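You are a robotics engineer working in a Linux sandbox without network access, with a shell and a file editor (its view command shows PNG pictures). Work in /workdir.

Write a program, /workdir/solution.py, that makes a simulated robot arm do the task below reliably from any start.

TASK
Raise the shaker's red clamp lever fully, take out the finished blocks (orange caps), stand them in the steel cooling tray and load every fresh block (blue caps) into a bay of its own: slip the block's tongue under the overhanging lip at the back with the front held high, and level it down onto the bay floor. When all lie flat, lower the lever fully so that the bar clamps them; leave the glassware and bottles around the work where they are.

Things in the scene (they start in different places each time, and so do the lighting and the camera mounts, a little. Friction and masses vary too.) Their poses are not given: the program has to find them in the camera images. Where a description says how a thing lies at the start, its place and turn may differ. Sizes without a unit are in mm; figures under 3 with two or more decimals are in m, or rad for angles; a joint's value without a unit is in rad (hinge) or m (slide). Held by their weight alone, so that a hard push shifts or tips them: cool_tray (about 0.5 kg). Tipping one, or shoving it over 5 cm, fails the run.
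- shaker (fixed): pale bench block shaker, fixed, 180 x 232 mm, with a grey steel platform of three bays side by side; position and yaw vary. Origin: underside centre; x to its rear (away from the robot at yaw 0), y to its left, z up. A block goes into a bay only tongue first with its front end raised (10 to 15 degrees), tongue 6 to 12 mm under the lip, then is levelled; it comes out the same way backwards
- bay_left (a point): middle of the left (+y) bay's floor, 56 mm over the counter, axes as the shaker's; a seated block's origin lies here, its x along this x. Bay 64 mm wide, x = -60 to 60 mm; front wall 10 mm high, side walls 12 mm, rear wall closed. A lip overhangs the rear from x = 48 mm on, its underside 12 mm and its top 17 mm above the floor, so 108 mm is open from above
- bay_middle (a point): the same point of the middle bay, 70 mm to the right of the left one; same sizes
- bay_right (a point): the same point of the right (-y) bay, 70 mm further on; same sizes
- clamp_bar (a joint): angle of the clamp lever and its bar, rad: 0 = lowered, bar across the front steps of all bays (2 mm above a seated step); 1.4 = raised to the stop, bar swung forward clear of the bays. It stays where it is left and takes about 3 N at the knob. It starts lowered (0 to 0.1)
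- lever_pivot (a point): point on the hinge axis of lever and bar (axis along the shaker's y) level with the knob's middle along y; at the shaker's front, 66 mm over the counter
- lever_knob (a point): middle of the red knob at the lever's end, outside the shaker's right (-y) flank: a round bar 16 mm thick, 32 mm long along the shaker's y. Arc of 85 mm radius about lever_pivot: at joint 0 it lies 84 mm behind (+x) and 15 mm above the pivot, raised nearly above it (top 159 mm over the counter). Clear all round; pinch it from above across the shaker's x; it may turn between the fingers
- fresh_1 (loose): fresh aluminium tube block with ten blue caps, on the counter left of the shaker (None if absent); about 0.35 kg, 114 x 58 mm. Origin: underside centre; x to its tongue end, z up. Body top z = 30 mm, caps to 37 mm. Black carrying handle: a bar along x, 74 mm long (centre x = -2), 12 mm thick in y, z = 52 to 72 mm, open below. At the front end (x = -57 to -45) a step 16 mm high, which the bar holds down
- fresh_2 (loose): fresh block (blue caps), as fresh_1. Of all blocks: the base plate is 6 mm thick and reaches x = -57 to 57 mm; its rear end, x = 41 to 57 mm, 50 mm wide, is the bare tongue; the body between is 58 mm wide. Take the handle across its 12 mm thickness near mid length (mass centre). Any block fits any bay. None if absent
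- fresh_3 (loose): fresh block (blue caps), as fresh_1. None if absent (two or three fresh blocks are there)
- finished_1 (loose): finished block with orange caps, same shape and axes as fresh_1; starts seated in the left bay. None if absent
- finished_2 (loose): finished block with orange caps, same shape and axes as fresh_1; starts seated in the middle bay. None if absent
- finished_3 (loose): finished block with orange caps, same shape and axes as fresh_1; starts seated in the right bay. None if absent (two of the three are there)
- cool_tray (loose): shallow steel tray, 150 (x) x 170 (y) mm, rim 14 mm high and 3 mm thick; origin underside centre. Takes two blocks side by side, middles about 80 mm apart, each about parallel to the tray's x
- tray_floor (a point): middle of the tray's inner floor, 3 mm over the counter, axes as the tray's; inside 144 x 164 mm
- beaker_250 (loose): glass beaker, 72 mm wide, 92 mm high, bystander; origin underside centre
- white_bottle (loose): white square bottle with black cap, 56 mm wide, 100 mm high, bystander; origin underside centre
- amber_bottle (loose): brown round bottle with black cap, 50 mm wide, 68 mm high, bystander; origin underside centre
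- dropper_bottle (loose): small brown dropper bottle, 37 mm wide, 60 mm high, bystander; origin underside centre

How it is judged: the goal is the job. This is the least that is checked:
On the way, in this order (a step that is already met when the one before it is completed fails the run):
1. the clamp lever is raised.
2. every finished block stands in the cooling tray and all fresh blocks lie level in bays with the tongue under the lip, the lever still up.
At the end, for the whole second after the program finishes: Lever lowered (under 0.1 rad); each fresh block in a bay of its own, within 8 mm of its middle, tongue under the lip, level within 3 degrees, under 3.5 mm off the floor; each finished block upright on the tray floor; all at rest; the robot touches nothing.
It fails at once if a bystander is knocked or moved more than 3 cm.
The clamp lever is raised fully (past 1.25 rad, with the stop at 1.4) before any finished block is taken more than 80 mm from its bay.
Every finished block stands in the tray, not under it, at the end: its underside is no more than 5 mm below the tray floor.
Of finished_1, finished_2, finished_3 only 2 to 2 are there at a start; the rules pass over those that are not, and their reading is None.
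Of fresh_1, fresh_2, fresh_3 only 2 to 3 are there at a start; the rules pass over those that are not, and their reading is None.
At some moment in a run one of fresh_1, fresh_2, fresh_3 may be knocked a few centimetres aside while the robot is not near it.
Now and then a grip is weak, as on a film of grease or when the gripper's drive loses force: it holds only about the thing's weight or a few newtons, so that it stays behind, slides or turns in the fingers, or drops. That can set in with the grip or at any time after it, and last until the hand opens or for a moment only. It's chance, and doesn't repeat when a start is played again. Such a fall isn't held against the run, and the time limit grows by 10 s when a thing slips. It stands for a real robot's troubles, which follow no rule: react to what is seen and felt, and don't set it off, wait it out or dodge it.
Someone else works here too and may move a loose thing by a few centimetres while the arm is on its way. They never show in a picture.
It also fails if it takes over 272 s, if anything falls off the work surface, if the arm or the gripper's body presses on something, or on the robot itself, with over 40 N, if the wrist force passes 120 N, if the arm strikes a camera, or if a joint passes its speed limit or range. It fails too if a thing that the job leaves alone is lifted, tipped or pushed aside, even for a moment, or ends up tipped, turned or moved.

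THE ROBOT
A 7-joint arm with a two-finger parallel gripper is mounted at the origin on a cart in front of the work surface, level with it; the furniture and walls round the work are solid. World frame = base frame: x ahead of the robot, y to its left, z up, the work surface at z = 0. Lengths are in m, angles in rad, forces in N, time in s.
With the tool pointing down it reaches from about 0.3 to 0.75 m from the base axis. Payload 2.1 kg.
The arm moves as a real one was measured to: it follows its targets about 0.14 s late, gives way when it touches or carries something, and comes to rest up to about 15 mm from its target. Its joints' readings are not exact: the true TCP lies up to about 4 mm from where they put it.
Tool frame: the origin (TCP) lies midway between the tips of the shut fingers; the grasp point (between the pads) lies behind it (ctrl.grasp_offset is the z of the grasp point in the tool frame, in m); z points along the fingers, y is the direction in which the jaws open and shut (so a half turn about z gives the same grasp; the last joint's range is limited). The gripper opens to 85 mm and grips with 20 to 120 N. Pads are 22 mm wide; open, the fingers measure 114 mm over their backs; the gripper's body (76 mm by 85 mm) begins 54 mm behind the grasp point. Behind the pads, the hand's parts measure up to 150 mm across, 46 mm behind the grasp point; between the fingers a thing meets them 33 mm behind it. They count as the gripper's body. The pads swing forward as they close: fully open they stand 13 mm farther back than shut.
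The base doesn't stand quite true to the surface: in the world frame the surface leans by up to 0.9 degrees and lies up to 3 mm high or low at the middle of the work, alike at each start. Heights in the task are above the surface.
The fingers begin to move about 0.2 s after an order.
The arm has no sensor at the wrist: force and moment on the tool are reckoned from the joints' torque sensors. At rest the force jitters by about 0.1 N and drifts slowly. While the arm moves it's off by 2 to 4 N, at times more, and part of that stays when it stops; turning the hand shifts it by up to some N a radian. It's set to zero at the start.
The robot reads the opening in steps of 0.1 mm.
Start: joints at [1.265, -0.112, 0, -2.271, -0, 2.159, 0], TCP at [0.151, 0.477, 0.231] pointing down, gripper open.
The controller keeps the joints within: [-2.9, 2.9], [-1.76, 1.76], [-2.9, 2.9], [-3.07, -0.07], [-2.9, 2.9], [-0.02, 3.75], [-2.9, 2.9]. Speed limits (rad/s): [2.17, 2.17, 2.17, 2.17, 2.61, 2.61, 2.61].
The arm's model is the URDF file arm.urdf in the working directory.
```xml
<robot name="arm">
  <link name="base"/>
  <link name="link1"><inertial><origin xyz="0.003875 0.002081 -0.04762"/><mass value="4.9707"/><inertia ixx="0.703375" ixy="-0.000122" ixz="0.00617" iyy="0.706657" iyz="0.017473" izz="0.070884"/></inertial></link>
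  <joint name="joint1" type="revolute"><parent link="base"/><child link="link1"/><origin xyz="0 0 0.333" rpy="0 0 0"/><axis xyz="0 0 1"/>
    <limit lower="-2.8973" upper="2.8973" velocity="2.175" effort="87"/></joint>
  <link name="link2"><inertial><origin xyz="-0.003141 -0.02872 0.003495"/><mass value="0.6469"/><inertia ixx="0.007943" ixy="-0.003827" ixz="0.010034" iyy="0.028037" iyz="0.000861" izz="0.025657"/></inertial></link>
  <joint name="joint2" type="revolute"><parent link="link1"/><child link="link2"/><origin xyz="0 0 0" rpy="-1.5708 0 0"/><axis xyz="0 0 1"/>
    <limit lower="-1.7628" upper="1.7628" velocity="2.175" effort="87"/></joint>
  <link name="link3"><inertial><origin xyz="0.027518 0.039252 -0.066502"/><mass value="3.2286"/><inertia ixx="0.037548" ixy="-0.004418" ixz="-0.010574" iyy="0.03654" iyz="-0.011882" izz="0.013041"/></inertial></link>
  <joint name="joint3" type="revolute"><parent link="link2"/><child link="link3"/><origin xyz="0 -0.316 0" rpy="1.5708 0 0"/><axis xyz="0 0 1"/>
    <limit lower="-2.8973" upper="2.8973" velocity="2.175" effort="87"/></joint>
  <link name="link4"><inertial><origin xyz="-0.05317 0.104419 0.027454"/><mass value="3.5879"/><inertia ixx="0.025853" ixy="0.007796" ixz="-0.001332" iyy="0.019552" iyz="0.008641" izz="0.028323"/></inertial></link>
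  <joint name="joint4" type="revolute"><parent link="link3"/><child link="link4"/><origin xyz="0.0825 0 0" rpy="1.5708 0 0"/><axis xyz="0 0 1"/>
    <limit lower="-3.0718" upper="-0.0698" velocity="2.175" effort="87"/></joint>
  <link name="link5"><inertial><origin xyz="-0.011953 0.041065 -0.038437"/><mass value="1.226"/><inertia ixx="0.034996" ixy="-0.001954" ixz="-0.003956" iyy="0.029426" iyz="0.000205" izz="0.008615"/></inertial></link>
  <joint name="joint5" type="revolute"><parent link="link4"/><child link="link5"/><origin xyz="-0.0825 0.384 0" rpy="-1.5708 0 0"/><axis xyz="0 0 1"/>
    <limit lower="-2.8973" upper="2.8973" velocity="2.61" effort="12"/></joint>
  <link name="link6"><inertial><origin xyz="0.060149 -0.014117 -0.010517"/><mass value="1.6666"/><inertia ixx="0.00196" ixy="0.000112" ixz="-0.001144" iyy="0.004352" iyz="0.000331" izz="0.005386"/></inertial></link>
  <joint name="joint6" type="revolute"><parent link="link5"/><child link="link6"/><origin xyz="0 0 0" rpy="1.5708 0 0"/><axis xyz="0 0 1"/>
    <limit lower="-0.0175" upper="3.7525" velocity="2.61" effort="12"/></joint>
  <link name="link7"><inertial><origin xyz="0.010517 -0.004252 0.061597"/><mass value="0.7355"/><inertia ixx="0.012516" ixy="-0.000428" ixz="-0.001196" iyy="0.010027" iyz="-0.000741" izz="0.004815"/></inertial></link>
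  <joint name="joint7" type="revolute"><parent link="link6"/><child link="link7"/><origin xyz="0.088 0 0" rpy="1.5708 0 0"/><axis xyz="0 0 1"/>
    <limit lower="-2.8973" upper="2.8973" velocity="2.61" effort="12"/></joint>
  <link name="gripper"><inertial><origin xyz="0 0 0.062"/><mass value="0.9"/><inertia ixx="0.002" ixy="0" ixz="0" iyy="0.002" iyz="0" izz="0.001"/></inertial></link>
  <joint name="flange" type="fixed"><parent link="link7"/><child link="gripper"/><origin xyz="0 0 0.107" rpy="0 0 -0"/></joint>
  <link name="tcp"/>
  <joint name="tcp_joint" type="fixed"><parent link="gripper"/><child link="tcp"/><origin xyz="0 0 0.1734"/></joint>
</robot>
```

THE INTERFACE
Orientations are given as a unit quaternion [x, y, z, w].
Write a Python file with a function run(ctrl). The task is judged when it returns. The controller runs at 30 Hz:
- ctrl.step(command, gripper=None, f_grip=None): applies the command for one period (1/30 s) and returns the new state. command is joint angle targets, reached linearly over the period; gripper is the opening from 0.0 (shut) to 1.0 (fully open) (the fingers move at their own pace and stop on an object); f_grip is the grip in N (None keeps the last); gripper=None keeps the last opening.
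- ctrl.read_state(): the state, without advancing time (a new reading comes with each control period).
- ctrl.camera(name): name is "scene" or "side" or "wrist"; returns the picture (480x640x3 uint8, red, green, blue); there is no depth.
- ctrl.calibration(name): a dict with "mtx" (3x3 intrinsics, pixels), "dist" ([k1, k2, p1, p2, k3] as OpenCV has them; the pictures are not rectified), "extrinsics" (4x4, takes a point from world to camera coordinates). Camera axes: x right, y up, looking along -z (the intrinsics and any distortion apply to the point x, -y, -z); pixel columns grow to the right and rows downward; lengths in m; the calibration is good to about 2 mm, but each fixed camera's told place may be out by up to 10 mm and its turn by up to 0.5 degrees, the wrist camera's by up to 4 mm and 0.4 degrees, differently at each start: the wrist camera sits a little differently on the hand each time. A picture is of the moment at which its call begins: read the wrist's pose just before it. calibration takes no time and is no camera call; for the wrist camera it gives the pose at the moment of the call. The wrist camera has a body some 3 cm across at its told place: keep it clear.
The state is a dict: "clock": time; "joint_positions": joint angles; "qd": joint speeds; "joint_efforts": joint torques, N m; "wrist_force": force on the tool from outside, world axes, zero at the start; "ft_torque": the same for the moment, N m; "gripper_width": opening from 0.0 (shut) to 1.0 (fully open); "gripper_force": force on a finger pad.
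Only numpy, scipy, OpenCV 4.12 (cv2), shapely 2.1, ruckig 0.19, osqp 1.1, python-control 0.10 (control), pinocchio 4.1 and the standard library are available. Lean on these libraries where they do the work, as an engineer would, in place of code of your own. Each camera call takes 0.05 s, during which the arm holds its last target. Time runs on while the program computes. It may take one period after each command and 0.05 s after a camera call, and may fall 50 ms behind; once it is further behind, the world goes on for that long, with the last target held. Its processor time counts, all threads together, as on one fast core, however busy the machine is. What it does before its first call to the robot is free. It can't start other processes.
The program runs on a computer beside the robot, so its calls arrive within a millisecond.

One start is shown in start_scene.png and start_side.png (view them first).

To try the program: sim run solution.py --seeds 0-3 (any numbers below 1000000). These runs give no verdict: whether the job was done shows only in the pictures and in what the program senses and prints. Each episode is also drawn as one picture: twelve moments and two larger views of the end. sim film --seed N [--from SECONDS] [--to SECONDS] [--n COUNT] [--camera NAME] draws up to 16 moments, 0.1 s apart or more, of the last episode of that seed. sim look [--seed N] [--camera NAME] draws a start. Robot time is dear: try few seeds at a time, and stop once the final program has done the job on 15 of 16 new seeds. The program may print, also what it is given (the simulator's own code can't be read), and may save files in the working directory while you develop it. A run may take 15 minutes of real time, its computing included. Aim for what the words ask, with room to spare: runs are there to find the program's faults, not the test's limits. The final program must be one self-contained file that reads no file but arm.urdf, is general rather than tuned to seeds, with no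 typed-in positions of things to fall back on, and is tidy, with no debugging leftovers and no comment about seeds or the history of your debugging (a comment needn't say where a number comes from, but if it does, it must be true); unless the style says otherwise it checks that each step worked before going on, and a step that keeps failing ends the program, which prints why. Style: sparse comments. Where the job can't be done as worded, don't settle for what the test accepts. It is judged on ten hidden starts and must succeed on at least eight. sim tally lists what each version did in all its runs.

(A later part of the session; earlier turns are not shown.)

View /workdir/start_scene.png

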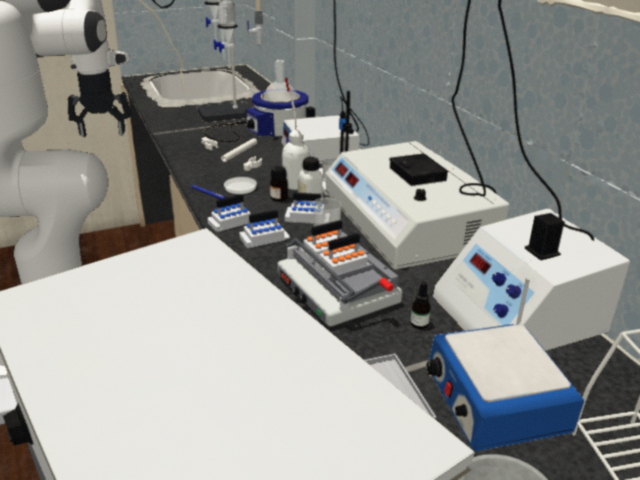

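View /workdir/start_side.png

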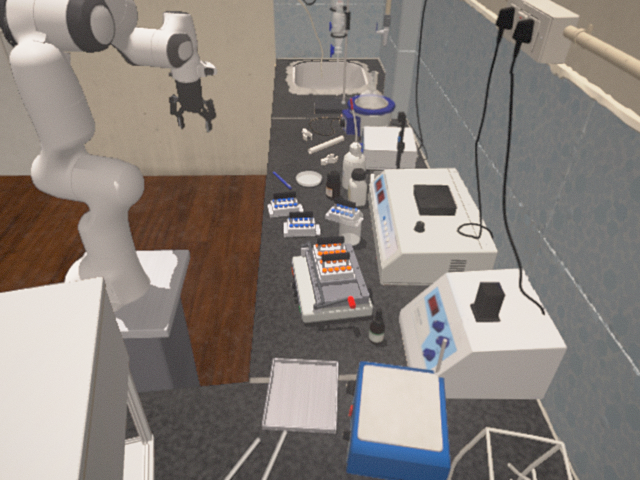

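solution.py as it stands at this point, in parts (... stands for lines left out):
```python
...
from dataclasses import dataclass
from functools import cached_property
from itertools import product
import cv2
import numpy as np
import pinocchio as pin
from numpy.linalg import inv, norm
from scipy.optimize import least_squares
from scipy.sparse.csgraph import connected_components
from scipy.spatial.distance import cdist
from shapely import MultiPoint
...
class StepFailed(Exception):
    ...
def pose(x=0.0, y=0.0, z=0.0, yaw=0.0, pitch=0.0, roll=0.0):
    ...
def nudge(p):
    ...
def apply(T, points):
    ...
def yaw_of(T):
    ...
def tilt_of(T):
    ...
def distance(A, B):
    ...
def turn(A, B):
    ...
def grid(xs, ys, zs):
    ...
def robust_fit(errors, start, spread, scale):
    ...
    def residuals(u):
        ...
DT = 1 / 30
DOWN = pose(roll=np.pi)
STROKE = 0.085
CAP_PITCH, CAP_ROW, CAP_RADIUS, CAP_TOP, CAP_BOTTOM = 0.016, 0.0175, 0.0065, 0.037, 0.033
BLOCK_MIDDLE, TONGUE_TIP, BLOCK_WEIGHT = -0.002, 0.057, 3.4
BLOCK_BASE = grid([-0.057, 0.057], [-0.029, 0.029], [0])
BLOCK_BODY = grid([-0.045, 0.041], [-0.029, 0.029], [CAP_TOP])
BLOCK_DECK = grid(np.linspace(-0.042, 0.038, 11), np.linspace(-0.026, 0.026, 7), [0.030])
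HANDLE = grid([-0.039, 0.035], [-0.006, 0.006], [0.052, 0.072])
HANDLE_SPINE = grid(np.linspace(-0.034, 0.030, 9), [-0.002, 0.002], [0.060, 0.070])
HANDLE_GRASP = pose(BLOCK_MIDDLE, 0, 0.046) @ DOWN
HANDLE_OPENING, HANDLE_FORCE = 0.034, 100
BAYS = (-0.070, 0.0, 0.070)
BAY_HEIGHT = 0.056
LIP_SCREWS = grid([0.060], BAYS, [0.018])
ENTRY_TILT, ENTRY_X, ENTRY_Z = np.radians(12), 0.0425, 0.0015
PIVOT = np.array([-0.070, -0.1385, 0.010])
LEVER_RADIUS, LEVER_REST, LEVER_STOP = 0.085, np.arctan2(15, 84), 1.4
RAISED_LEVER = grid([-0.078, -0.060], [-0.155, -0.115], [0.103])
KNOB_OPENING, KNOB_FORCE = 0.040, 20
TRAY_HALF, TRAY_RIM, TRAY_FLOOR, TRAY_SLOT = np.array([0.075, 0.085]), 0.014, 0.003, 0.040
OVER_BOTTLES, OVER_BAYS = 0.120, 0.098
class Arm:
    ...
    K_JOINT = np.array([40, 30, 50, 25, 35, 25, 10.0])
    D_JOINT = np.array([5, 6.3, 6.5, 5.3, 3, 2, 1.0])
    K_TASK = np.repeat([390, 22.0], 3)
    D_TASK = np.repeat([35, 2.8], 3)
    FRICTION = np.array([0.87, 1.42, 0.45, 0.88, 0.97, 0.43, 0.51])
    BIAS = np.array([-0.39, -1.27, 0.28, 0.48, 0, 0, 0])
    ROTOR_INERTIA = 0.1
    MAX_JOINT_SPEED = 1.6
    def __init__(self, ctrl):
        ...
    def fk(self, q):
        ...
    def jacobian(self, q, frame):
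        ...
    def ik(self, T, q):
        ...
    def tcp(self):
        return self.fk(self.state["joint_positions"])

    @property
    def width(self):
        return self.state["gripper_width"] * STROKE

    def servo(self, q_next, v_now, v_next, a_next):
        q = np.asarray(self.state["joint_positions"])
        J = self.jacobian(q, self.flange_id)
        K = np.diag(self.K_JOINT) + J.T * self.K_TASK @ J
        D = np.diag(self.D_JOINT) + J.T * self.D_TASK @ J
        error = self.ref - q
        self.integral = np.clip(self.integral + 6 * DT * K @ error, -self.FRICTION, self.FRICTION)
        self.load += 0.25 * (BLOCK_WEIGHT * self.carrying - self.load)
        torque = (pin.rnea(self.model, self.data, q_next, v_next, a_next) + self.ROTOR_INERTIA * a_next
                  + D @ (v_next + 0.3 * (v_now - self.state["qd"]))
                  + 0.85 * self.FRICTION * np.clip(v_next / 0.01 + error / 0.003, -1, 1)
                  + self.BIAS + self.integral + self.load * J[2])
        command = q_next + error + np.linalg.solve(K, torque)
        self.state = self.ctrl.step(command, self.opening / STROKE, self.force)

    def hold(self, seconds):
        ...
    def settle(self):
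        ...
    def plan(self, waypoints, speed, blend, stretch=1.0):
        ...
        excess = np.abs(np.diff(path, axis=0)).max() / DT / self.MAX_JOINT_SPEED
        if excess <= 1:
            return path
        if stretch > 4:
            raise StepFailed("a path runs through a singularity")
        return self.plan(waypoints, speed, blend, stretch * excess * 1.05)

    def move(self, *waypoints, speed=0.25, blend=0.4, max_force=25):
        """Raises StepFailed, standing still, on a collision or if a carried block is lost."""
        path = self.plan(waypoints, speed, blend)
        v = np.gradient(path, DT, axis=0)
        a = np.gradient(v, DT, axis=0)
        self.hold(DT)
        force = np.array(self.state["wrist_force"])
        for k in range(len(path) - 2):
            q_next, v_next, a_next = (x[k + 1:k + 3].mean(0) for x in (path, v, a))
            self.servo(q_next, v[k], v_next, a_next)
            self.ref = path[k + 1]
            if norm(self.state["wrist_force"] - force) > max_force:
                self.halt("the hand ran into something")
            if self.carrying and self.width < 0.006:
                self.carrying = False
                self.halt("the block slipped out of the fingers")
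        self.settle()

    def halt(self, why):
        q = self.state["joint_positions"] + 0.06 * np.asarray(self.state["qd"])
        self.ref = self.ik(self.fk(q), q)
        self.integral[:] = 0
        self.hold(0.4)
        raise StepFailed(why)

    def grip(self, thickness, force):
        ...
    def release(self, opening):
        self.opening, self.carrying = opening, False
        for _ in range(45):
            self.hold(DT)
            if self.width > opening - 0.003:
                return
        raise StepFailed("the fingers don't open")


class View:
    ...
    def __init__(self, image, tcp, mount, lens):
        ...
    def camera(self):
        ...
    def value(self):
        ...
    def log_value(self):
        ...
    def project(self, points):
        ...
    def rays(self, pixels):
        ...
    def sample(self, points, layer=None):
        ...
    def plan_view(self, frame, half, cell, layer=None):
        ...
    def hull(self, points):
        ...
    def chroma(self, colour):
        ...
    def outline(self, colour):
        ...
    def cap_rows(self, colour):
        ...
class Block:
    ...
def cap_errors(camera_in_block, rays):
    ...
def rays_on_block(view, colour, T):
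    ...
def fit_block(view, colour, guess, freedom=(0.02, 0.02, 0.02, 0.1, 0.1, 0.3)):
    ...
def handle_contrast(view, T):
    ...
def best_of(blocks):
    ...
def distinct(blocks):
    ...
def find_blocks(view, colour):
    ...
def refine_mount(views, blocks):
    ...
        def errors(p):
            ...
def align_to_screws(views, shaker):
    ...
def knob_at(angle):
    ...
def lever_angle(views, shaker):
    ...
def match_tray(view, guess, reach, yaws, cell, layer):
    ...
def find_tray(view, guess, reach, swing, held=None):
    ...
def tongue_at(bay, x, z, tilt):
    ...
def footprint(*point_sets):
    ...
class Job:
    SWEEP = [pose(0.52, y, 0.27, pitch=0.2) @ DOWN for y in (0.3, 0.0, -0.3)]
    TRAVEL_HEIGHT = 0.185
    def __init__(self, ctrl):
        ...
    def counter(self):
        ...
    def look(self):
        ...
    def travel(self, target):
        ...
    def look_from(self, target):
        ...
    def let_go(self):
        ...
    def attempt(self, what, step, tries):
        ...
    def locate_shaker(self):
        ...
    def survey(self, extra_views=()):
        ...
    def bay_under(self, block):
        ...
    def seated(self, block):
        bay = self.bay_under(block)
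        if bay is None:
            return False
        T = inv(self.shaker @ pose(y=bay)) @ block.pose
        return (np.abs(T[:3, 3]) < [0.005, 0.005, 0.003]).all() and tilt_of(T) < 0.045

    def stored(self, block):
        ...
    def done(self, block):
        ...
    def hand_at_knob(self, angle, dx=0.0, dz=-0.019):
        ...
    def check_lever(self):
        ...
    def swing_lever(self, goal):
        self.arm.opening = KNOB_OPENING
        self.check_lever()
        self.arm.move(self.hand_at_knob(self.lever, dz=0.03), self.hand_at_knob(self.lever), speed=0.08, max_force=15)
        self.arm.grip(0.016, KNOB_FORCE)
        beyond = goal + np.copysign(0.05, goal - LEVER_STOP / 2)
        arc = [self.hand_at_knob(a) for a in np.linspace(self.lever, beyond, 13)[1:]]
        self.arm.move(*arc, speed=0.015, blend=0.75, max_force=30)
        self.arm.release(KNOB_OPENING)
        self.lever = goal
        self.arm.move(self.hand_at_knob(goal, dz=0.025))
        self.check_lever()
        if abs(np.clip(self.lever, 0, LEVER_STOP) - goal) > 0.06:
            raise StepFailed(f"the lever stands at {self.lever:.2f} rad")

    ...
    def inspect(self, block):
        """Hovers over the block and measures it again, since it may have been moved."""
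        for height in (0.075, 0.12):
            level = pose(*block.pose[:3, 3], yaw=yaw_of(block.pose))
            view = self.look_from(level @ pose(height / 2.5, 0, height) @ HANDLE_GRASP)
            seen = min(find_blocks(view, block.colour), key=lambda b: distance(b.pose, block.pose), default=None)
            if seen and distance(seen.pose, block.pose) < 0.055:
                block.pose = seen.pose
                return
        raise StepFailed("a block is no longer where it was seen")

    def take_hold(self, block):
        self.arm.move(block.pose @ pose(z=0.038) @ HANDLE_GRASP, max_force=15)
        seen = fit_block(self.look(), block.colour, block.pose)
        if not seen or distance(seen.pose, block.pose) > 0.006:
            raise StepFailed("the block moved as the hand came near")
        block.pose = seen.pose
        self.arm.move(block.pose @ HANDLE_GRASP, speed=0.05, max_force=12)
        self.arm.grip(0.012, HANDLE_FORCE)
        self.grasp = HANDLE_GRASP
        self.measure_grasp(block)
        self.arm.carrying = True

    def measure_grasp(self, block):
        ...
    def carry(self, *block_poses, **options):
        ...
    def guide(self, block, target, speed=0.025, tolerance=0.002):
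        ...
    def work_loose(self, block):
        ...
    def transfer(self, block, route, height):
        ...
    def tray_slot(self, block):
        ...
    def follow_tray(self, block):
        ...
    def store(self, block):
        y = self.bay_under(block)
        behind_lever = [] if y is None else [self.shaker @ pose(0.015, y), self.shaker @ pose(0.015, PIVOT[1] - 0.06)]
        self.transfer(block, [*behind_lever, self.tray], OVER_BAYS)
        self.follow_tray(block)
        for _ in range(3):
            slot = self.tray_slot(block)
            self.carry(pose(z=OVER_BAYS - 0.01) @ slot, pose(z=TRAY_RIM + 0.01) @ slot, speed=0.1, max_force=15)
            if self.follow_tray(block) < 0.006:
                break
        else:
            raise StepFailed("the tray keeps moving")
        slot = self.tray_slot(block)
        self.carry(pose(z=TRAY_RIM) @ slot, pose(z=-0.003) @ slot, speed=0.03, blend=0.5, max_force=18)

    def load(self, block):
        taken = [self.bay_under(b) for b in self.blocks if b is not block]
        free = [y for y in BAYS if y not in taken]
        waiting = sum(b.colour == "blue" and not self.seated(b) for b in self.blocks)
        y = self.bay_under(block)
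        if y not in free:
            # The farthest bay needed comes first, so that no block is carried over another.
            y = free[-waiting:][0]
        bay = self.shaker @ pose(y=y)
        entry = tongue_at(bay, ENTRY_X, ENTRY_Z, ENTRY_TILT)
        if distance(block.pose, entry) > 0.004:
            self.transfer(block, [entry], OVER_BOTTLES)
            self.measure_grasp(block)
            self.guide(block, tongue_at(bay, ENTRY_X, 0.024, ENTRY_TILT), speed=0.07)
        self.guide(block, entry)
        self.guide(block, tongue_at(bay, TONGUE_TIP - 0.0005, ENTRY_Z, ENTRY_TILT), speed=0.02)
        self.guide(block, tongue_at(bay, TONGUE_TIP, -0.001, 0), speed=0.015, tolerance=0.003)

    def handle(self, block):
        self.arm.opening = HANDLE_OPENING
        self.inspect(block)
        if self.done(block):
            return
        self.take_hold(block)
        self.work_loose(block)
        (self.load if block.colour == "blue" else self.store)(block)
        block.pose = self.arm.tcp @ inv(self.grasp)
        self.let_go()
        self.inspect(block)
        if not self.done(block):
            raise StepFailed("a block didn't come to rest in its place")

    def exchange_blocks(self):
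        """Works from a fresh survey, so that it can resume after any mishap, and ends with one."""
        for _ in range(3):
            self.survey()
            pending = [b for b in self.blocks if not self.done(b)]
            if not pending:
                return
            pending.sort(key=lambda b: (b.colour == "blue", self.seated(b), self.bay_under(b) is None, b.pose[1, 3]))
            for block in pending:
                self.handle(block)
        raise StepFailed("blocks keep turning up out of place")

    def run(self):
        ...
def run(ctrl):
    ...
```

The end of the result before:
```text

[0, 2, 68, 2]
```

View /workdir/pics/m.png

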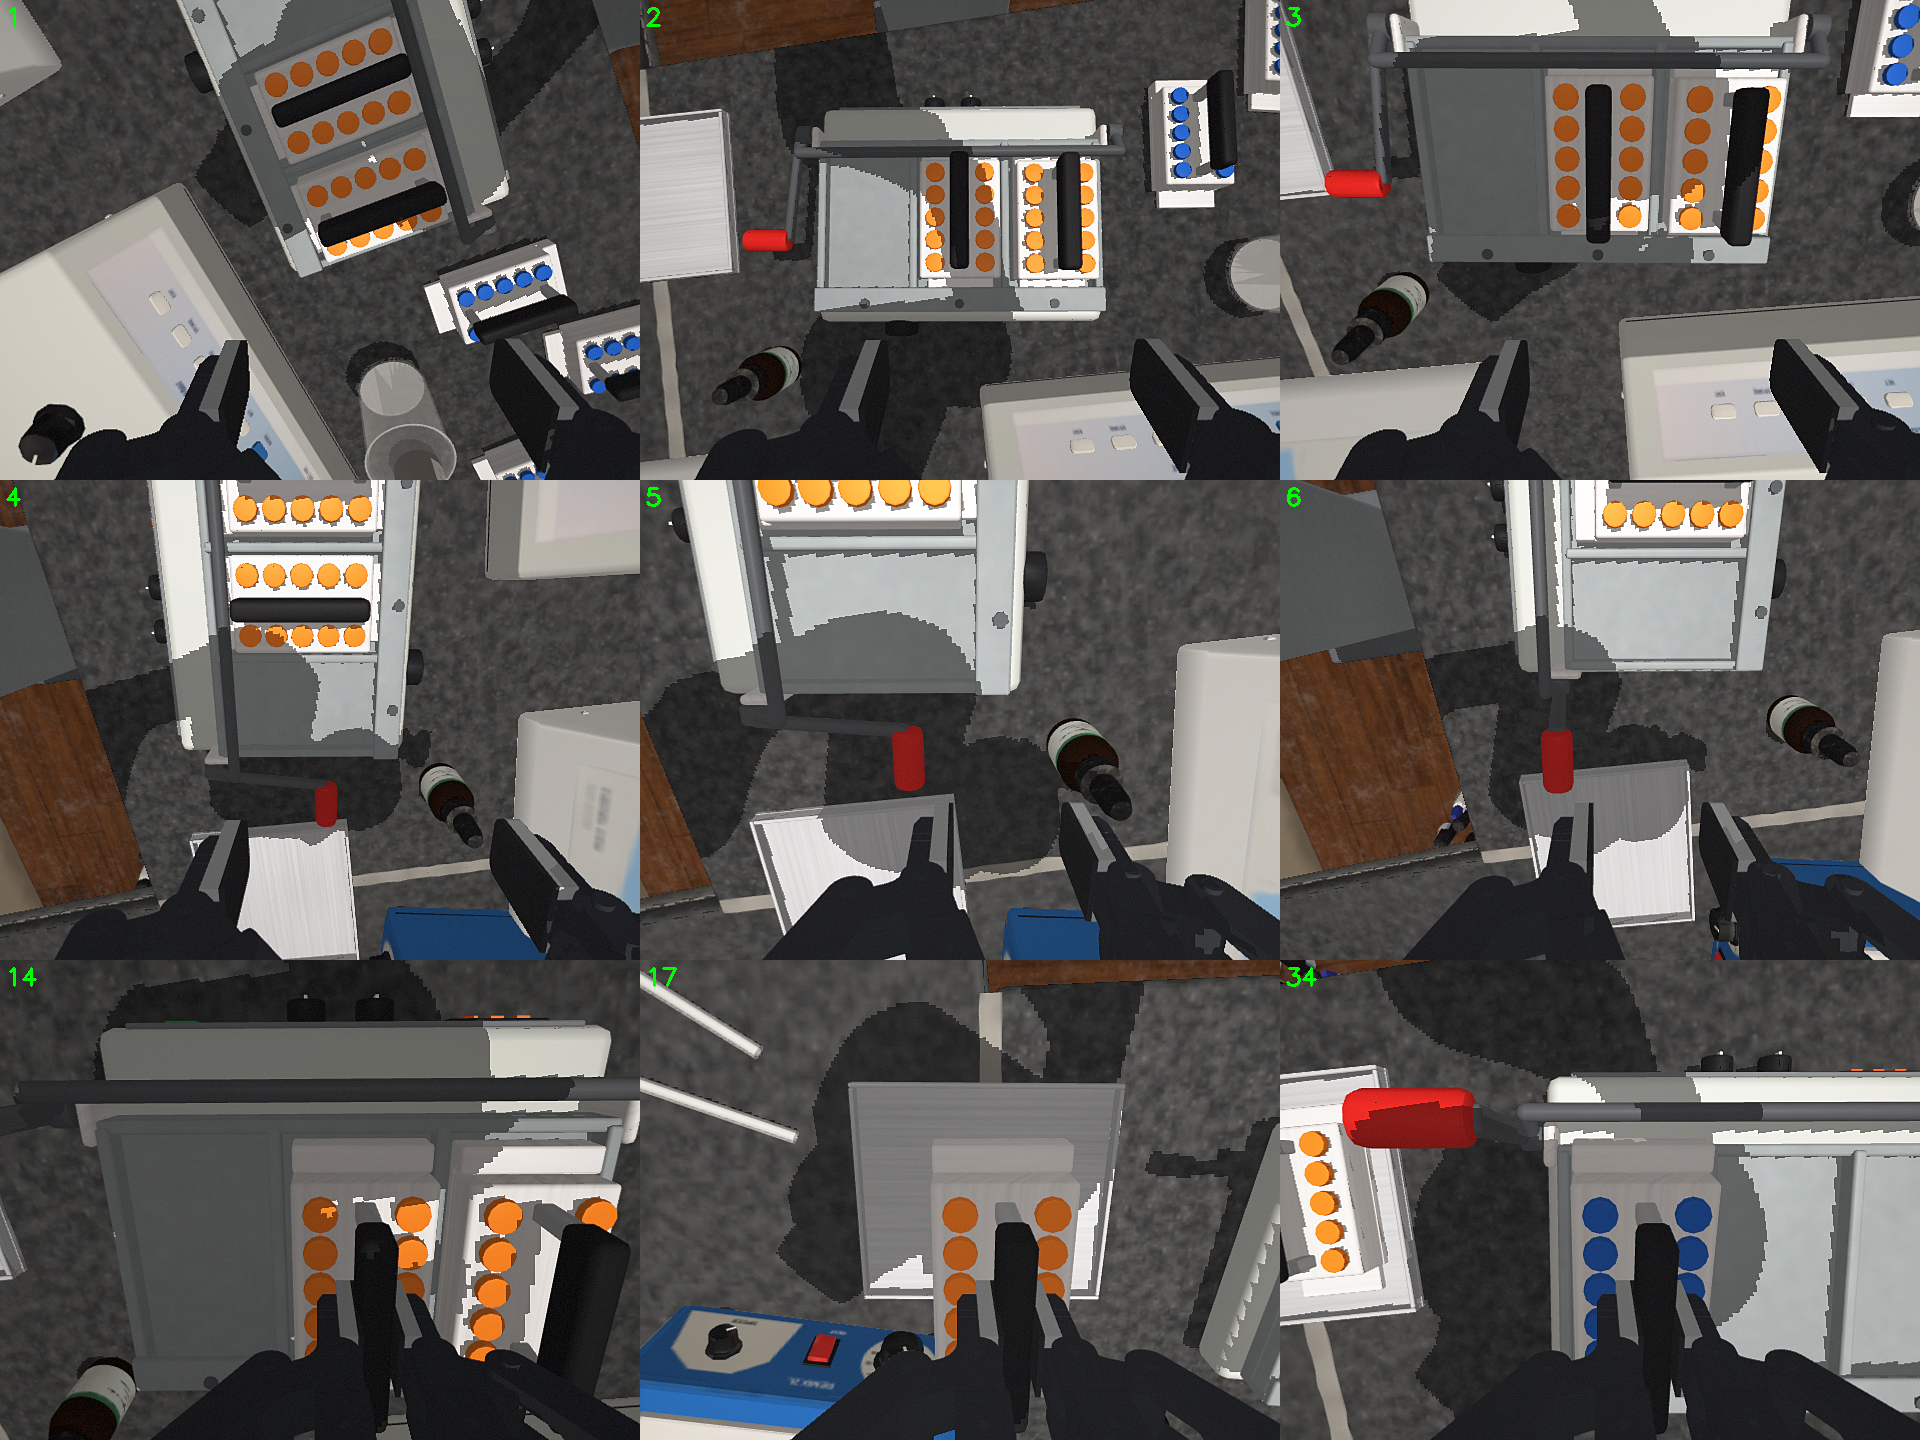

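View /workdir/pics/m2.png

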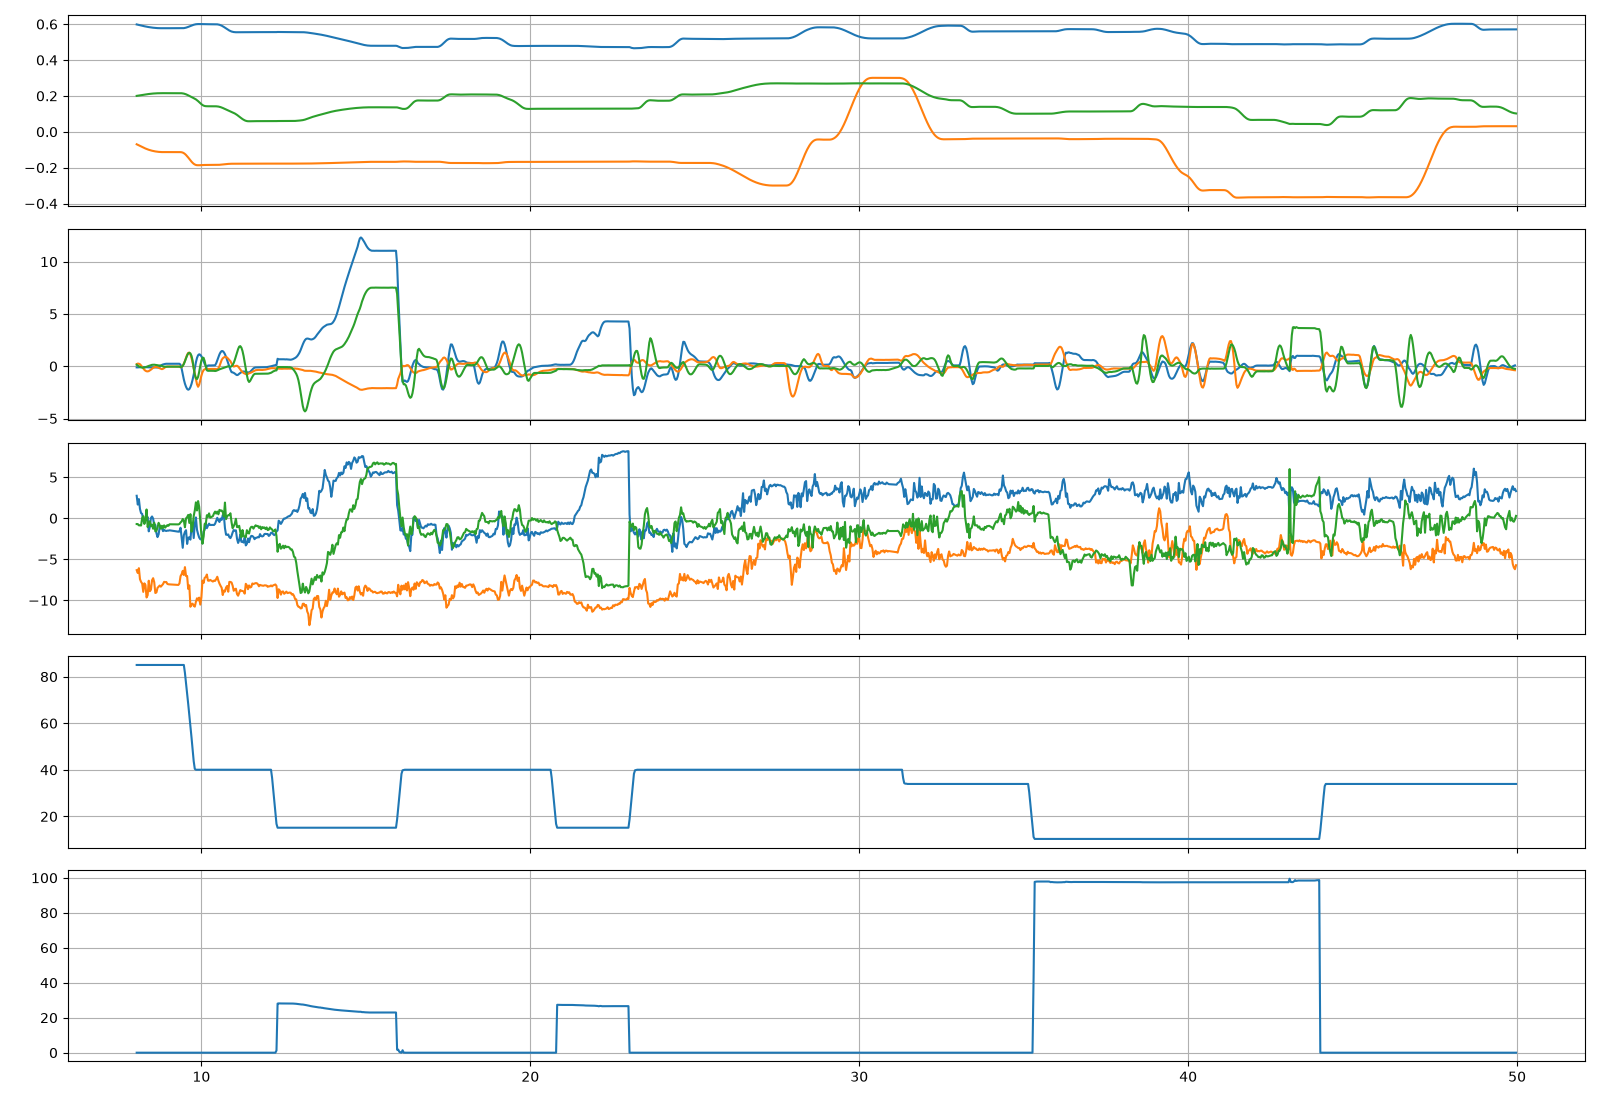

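```bash
cd /workdir; rm d/58723.pkl; python3 - <<'E'
s=open('solution.py').read()
def R(a,b):
    global s
    assert s.count(a)==1,a
    s=s.replace(a,b)
R("def servo(self, q_next, v_now, v_next, a_next):","def servo(self, q_next, v_now, v_next, a_next, firmness=1):")
R("        self.integral = np.clip(self.integral + 6 * DT * K @ error, -self.FRICTION, self.FRICTION)\n","        limit = firmness * self.FRICTION\n        self.integral = np.clip(self.integral + 6 * DT * K @ error, -limit, limit)\n")
R("blend=0.4, max_force=25):","blend=0.4, max_force=25, firmness=1):")
R("self.servo(q_next, v[k], v_next, a_next)","self.servo(q_next, v[k], v_next, a_next, firmness)")
R('''    def halt(self, why):
''','''    def relax(self):
''')
R('''        self.integral[:] = 0
        self.hold(0.4)''','''        self.integral[:] = 0

    def halt(self, why):
        self.relax()
        self.hold(0.4)''')
R('''        self.opening, self.carrying = opening, False
''','''        self.relax()
        self.opening, self.carrying = opening, False
''')
R('''        beyond = goal + np.copysign(0.05, goal - LEVER_STOP / 2)
        arc = [self.hand_at_knob(a) for a in np.linspace(self.lever, beyond, 13)[1:]]
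        self.arm.move(*arc, speed=0.015, blend=0.75, max_force=30)
''','''        beyond = goal + np.copysign(0.08, goal - LEVER_STOP / 2)
        # On the way up the knob rolls towards the fingertips.
        arc = [pose(z=0.005 * max(0, a - self.lever)) @ self.hand_at_knob(a)
               for a in np.linspace(self.lever, beyond, 13)[1:]]
        self.arm.move(*arc, speed=0.015, blend=0.75, max_force=35, firmness=3)
''')
R('''            seen = min(find_blocks(view, block.colour), key=lambda b: distance(b.pose, block.pose), default=None)
            if seen and distance(seen.pose, block.pose) < 0.055:
''','''            unclaimed = [b for b in find_blocks(view, block.colour)
                         if all(distance(b.pose, other.pose) > 0.02 for other in self.blocks if other is not block)]
            seen = min(unclaimed, key=lambda b: distance(b.pose, block.pose), default=None)
            if seen and distance(seen.pose, block.pose) < 0.1:
''')
R('''        self.arm.move(block.pose @ pose(z=0.038) @ HANDLE_GRASP, max_force=15)
''','''        near = block.pose @ pose(z=0.038) @ HANDLE_GRASP
        self.arm.move(pose(z=0.03) @ near, near, blend=0.6, max_force=15)
''')
R('''    def handle(self, block):
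        self.arm.opening = HANDLE_OPENING
        self.inspect(block)
        if self.done(block):
            return
''','''    def put_in_place(self, block):
''')
R('''        for _ in range(3):
            self.survey()
            pending = [b for b in self.blocks if not self.done(b)]
            if not pending:
                return
''','''        self.arm.opening = HANDLE_OPENING
        for _ in range(3):
            self.survey()
            pending = [b for b in self.blocks if not self.done(b)]
''')
R('''            for block in pending:
                self.handle(block)
''','''            all_in_place = True
            for block in pending:
                self.inspect(block)
                if not self.done(block):
                    all_in_place = False
                    self.put_in_place(block)
            if all_in_place:
                return
''')
R("tilt_of(T) < 0.045","tilt_of(T) < 0.05")
R("TONGUE_TIP - 0.0005","TONGUE_TIP - 0.001")
open('solution.py','w').write(s)
s=open('wrap.txt').read()
R("        _pk.dump((p.log,V,","        V=[(v[0],cv2.imencode('.jpg',v[1],[cv2.IMWRITE_JPEG_QUALITY,98,cv2.IMWRITE_JPEG_SAMPLING_FACTOR,cv2.IMWRITE_JPEG_SAMPLING_FACTOR_444])[1],v[2],v[3]) for v in V]\n        _pk.dump((p.log,V,")
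R("print('log',key,","print('\\n'.join([x for x in L if 'locate' in x or 'check_lever' in x]+[x for x in L if 'survey' in x][-1:]));print('log',key,")
open('wrap.txt','w').write(s)
E
cat solution.py wrap.txt > dev.py; time sim run dev.py --seeds 1-4
```

```text
seed 1: ran (125.88 s, 0.83 s of it while the program computed)
  peaks (forces smoothed over 0.04 s; joint_speed as a share of its limit): {'wrist_N': 14.85, 'joint_speed': 0.73}; upsets: ['fresh_2 knocked at 40.0 s']
  printed:
    51 s, exchanging the blocks: the hand ran into something
    DONE
    9.2 v4 locate_shaker [556.5  -8.3  55.6   0.9   0.1   7.9] mount [ 4.  -4.4  0.6 -0.2 -0.4  0. ] lever 0.045
    10.5 v5 check_lever 0.015
    18.4 v6 check_lever 1.395
    116.5 v63 check_lever 1.400
    124.4 v64 check_lever 0.000
    111.1 v60 survey tray [ 475.1 -251.    -3.7    0.9    0.1    6.3]
       blue [ 3.7  0.5 -1.3  1.2 -3.8  0. ]
       blue [  2.4 -72.1  -1.6  -1.7  -2.    0.3]
       orange tray [ 2.7 39.5  1.3 -0.2 -1.3  0.1]
       orange tray [  0.7 -42.9   3.2  -0.7  -0.1  -0.1]
       blue [ 1.6 70.8 -1.   4.5 -1.3  1. ]
    log 45313 real 261 views 65
seed 2: ran (118.92 s, 1.12 s of it while the program computed)
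  peaks (forces smoothed over 0.04 s; joint_speed as a share of its limit): {'wrist_N': 16.48, 'joint_speed': 0.72}; upsets: ['cool_tray was moved 19 mm at 11.0 s', 'fresh_3 knocked at 53.3 s']
  printed:
    62 s, exchanging the blocks: the block doesn't follow the hand
    DONE
    9.0 v4 locate_shaker [546.9 -36.8  54.6   0.6   0.   -6.6] mount [ 1.1 -6.5 -0.8 -0.5 -0.6 -0.2] lever 0.050
    10.4 v5 check_lever 0.040
    18.3 v6 check_lever 1.405
    109.7 v58 check_lever 1.405
    117.5 v59 check_lever 0.000
    106.0 v56 survey tray [ 511.8 -336.9   -4.7    0.6   -0.    -1.1]
       blue [ 3.9  0.1 -0.7  1.2 -3.5  0.2]
       orange tray [ 3.6 41.   1.2  0.7 -3.5 -0. ]
       orange tray [  2.3 -40.7   1.7  -0.2  -2.1   0.2]
       blue [ 3.  70.1 -1.6 -0.6 -1.4  0.1]
    log 21 real 257 views 60
seed 3: ran (119.8 s, 1.02 s of it while the program computed)
  peaks (forces smoothed over 0.04 s; joint_speed as a share of its limit): {'wrist_N': 16.13, 'joint_speed': 0.71}; upsets: ['cool_tray was moved 25 mm at 8.1 s', 'fresh_3 knocked at 33.3 s']
  printed:
    24 s, exchanging the blocks: only 1 of 2 blue blocks are visible
    28 s, exchanging the blocks: only 1 of 2 blue blocks are visible
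    32 s, exchanging the blocks: only 1 of 2 blue blocks are visible
    36 s, exchanging the blocks: only 1 of 2 blue blocks are visible
    DONE
    9.2 v4 locate_shaker [540.1 -37.7  55.    0.8   0.    1.8] mount [ 1.  -3.1  1.9 -0.3 -0.3 -0. ] lever 0.085
    10.6 v5 check_lever 0.070
    18.4 v6 check_lever 1.405
    110.7 v61 check_lever 1.405
    118.4 v62 check_lever 0.010
    108.2 v60 survey tray [ 439.3 -277.6   -4.2    0.8    0.     2.3]
       blue [ 3.4  0.6 -0.7  1.1 -2.6  0.2]
       orange tray [  0.1 -41.7   1.7  -1.2   2.   -0.4]
       blue [ 2.3 69.7 -1.5  0.1 -1.   0.1]
       orange tray [ 2.2 39.4  1.   1.1  0.4  0.2]
    log 98779 real 236 views 63
seed 4: ran (133.16 s, 0.88 s of it while the program computed)
  peaks (forces smoothed over 0.04 s; joint_speed as a share of its limit): {'wrist_N': 15.71, 'joint_speed': 0.73}
  printed:
    70 s, exchanging the blocks: the block doesn't follow the hand
    DONE
    9.3 v4 locate_shaker [574.6 -28.1  54.7   1.1   0.1  -6.9] mount [ 1.1 -2.6 -2.1 -0.5 -0.4  0.4] lever 0.075
    10.7 v5 check_lever 0.045
    18.6 v6 check_lever 1.410
    124.0 v65 check_lever 1.410
    131.7 v66 check_lever 0.010
    118.9 v62 survey tray [ 461.6 -326.3   -7.2    1.1   -0.1    5.7]
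       blue [ 4.5  1.2 -0.7  1.6 -3.6  0.2]
       orange tray [ 3.1 38.9  3.2  1.5  0.1  0.2]
       blue [  3.8 -72.4  -0.8  -3.3  -2.6   0.5]
       blue [ 3.3 70.8 -2.   0.3 -1.7  0.1]
       orange tray [  2.  -42.6   2.9  -3.9   0.5   0.6]
    log 71249 real 279 views 67
seed 1 drawn, picture: /workdir/pics/film_7_1.png
seed 2 drawn, picture: /workdir/pics/film_7_2.png
seed 3 drawn, picture: /workdir/pics/film_7_3.png
seed 4 drawn, picture: /workdir/pics/film_7_4.png
4 run

real	5m6.131s
user	0m0.049s
sys	0m0.010s
```

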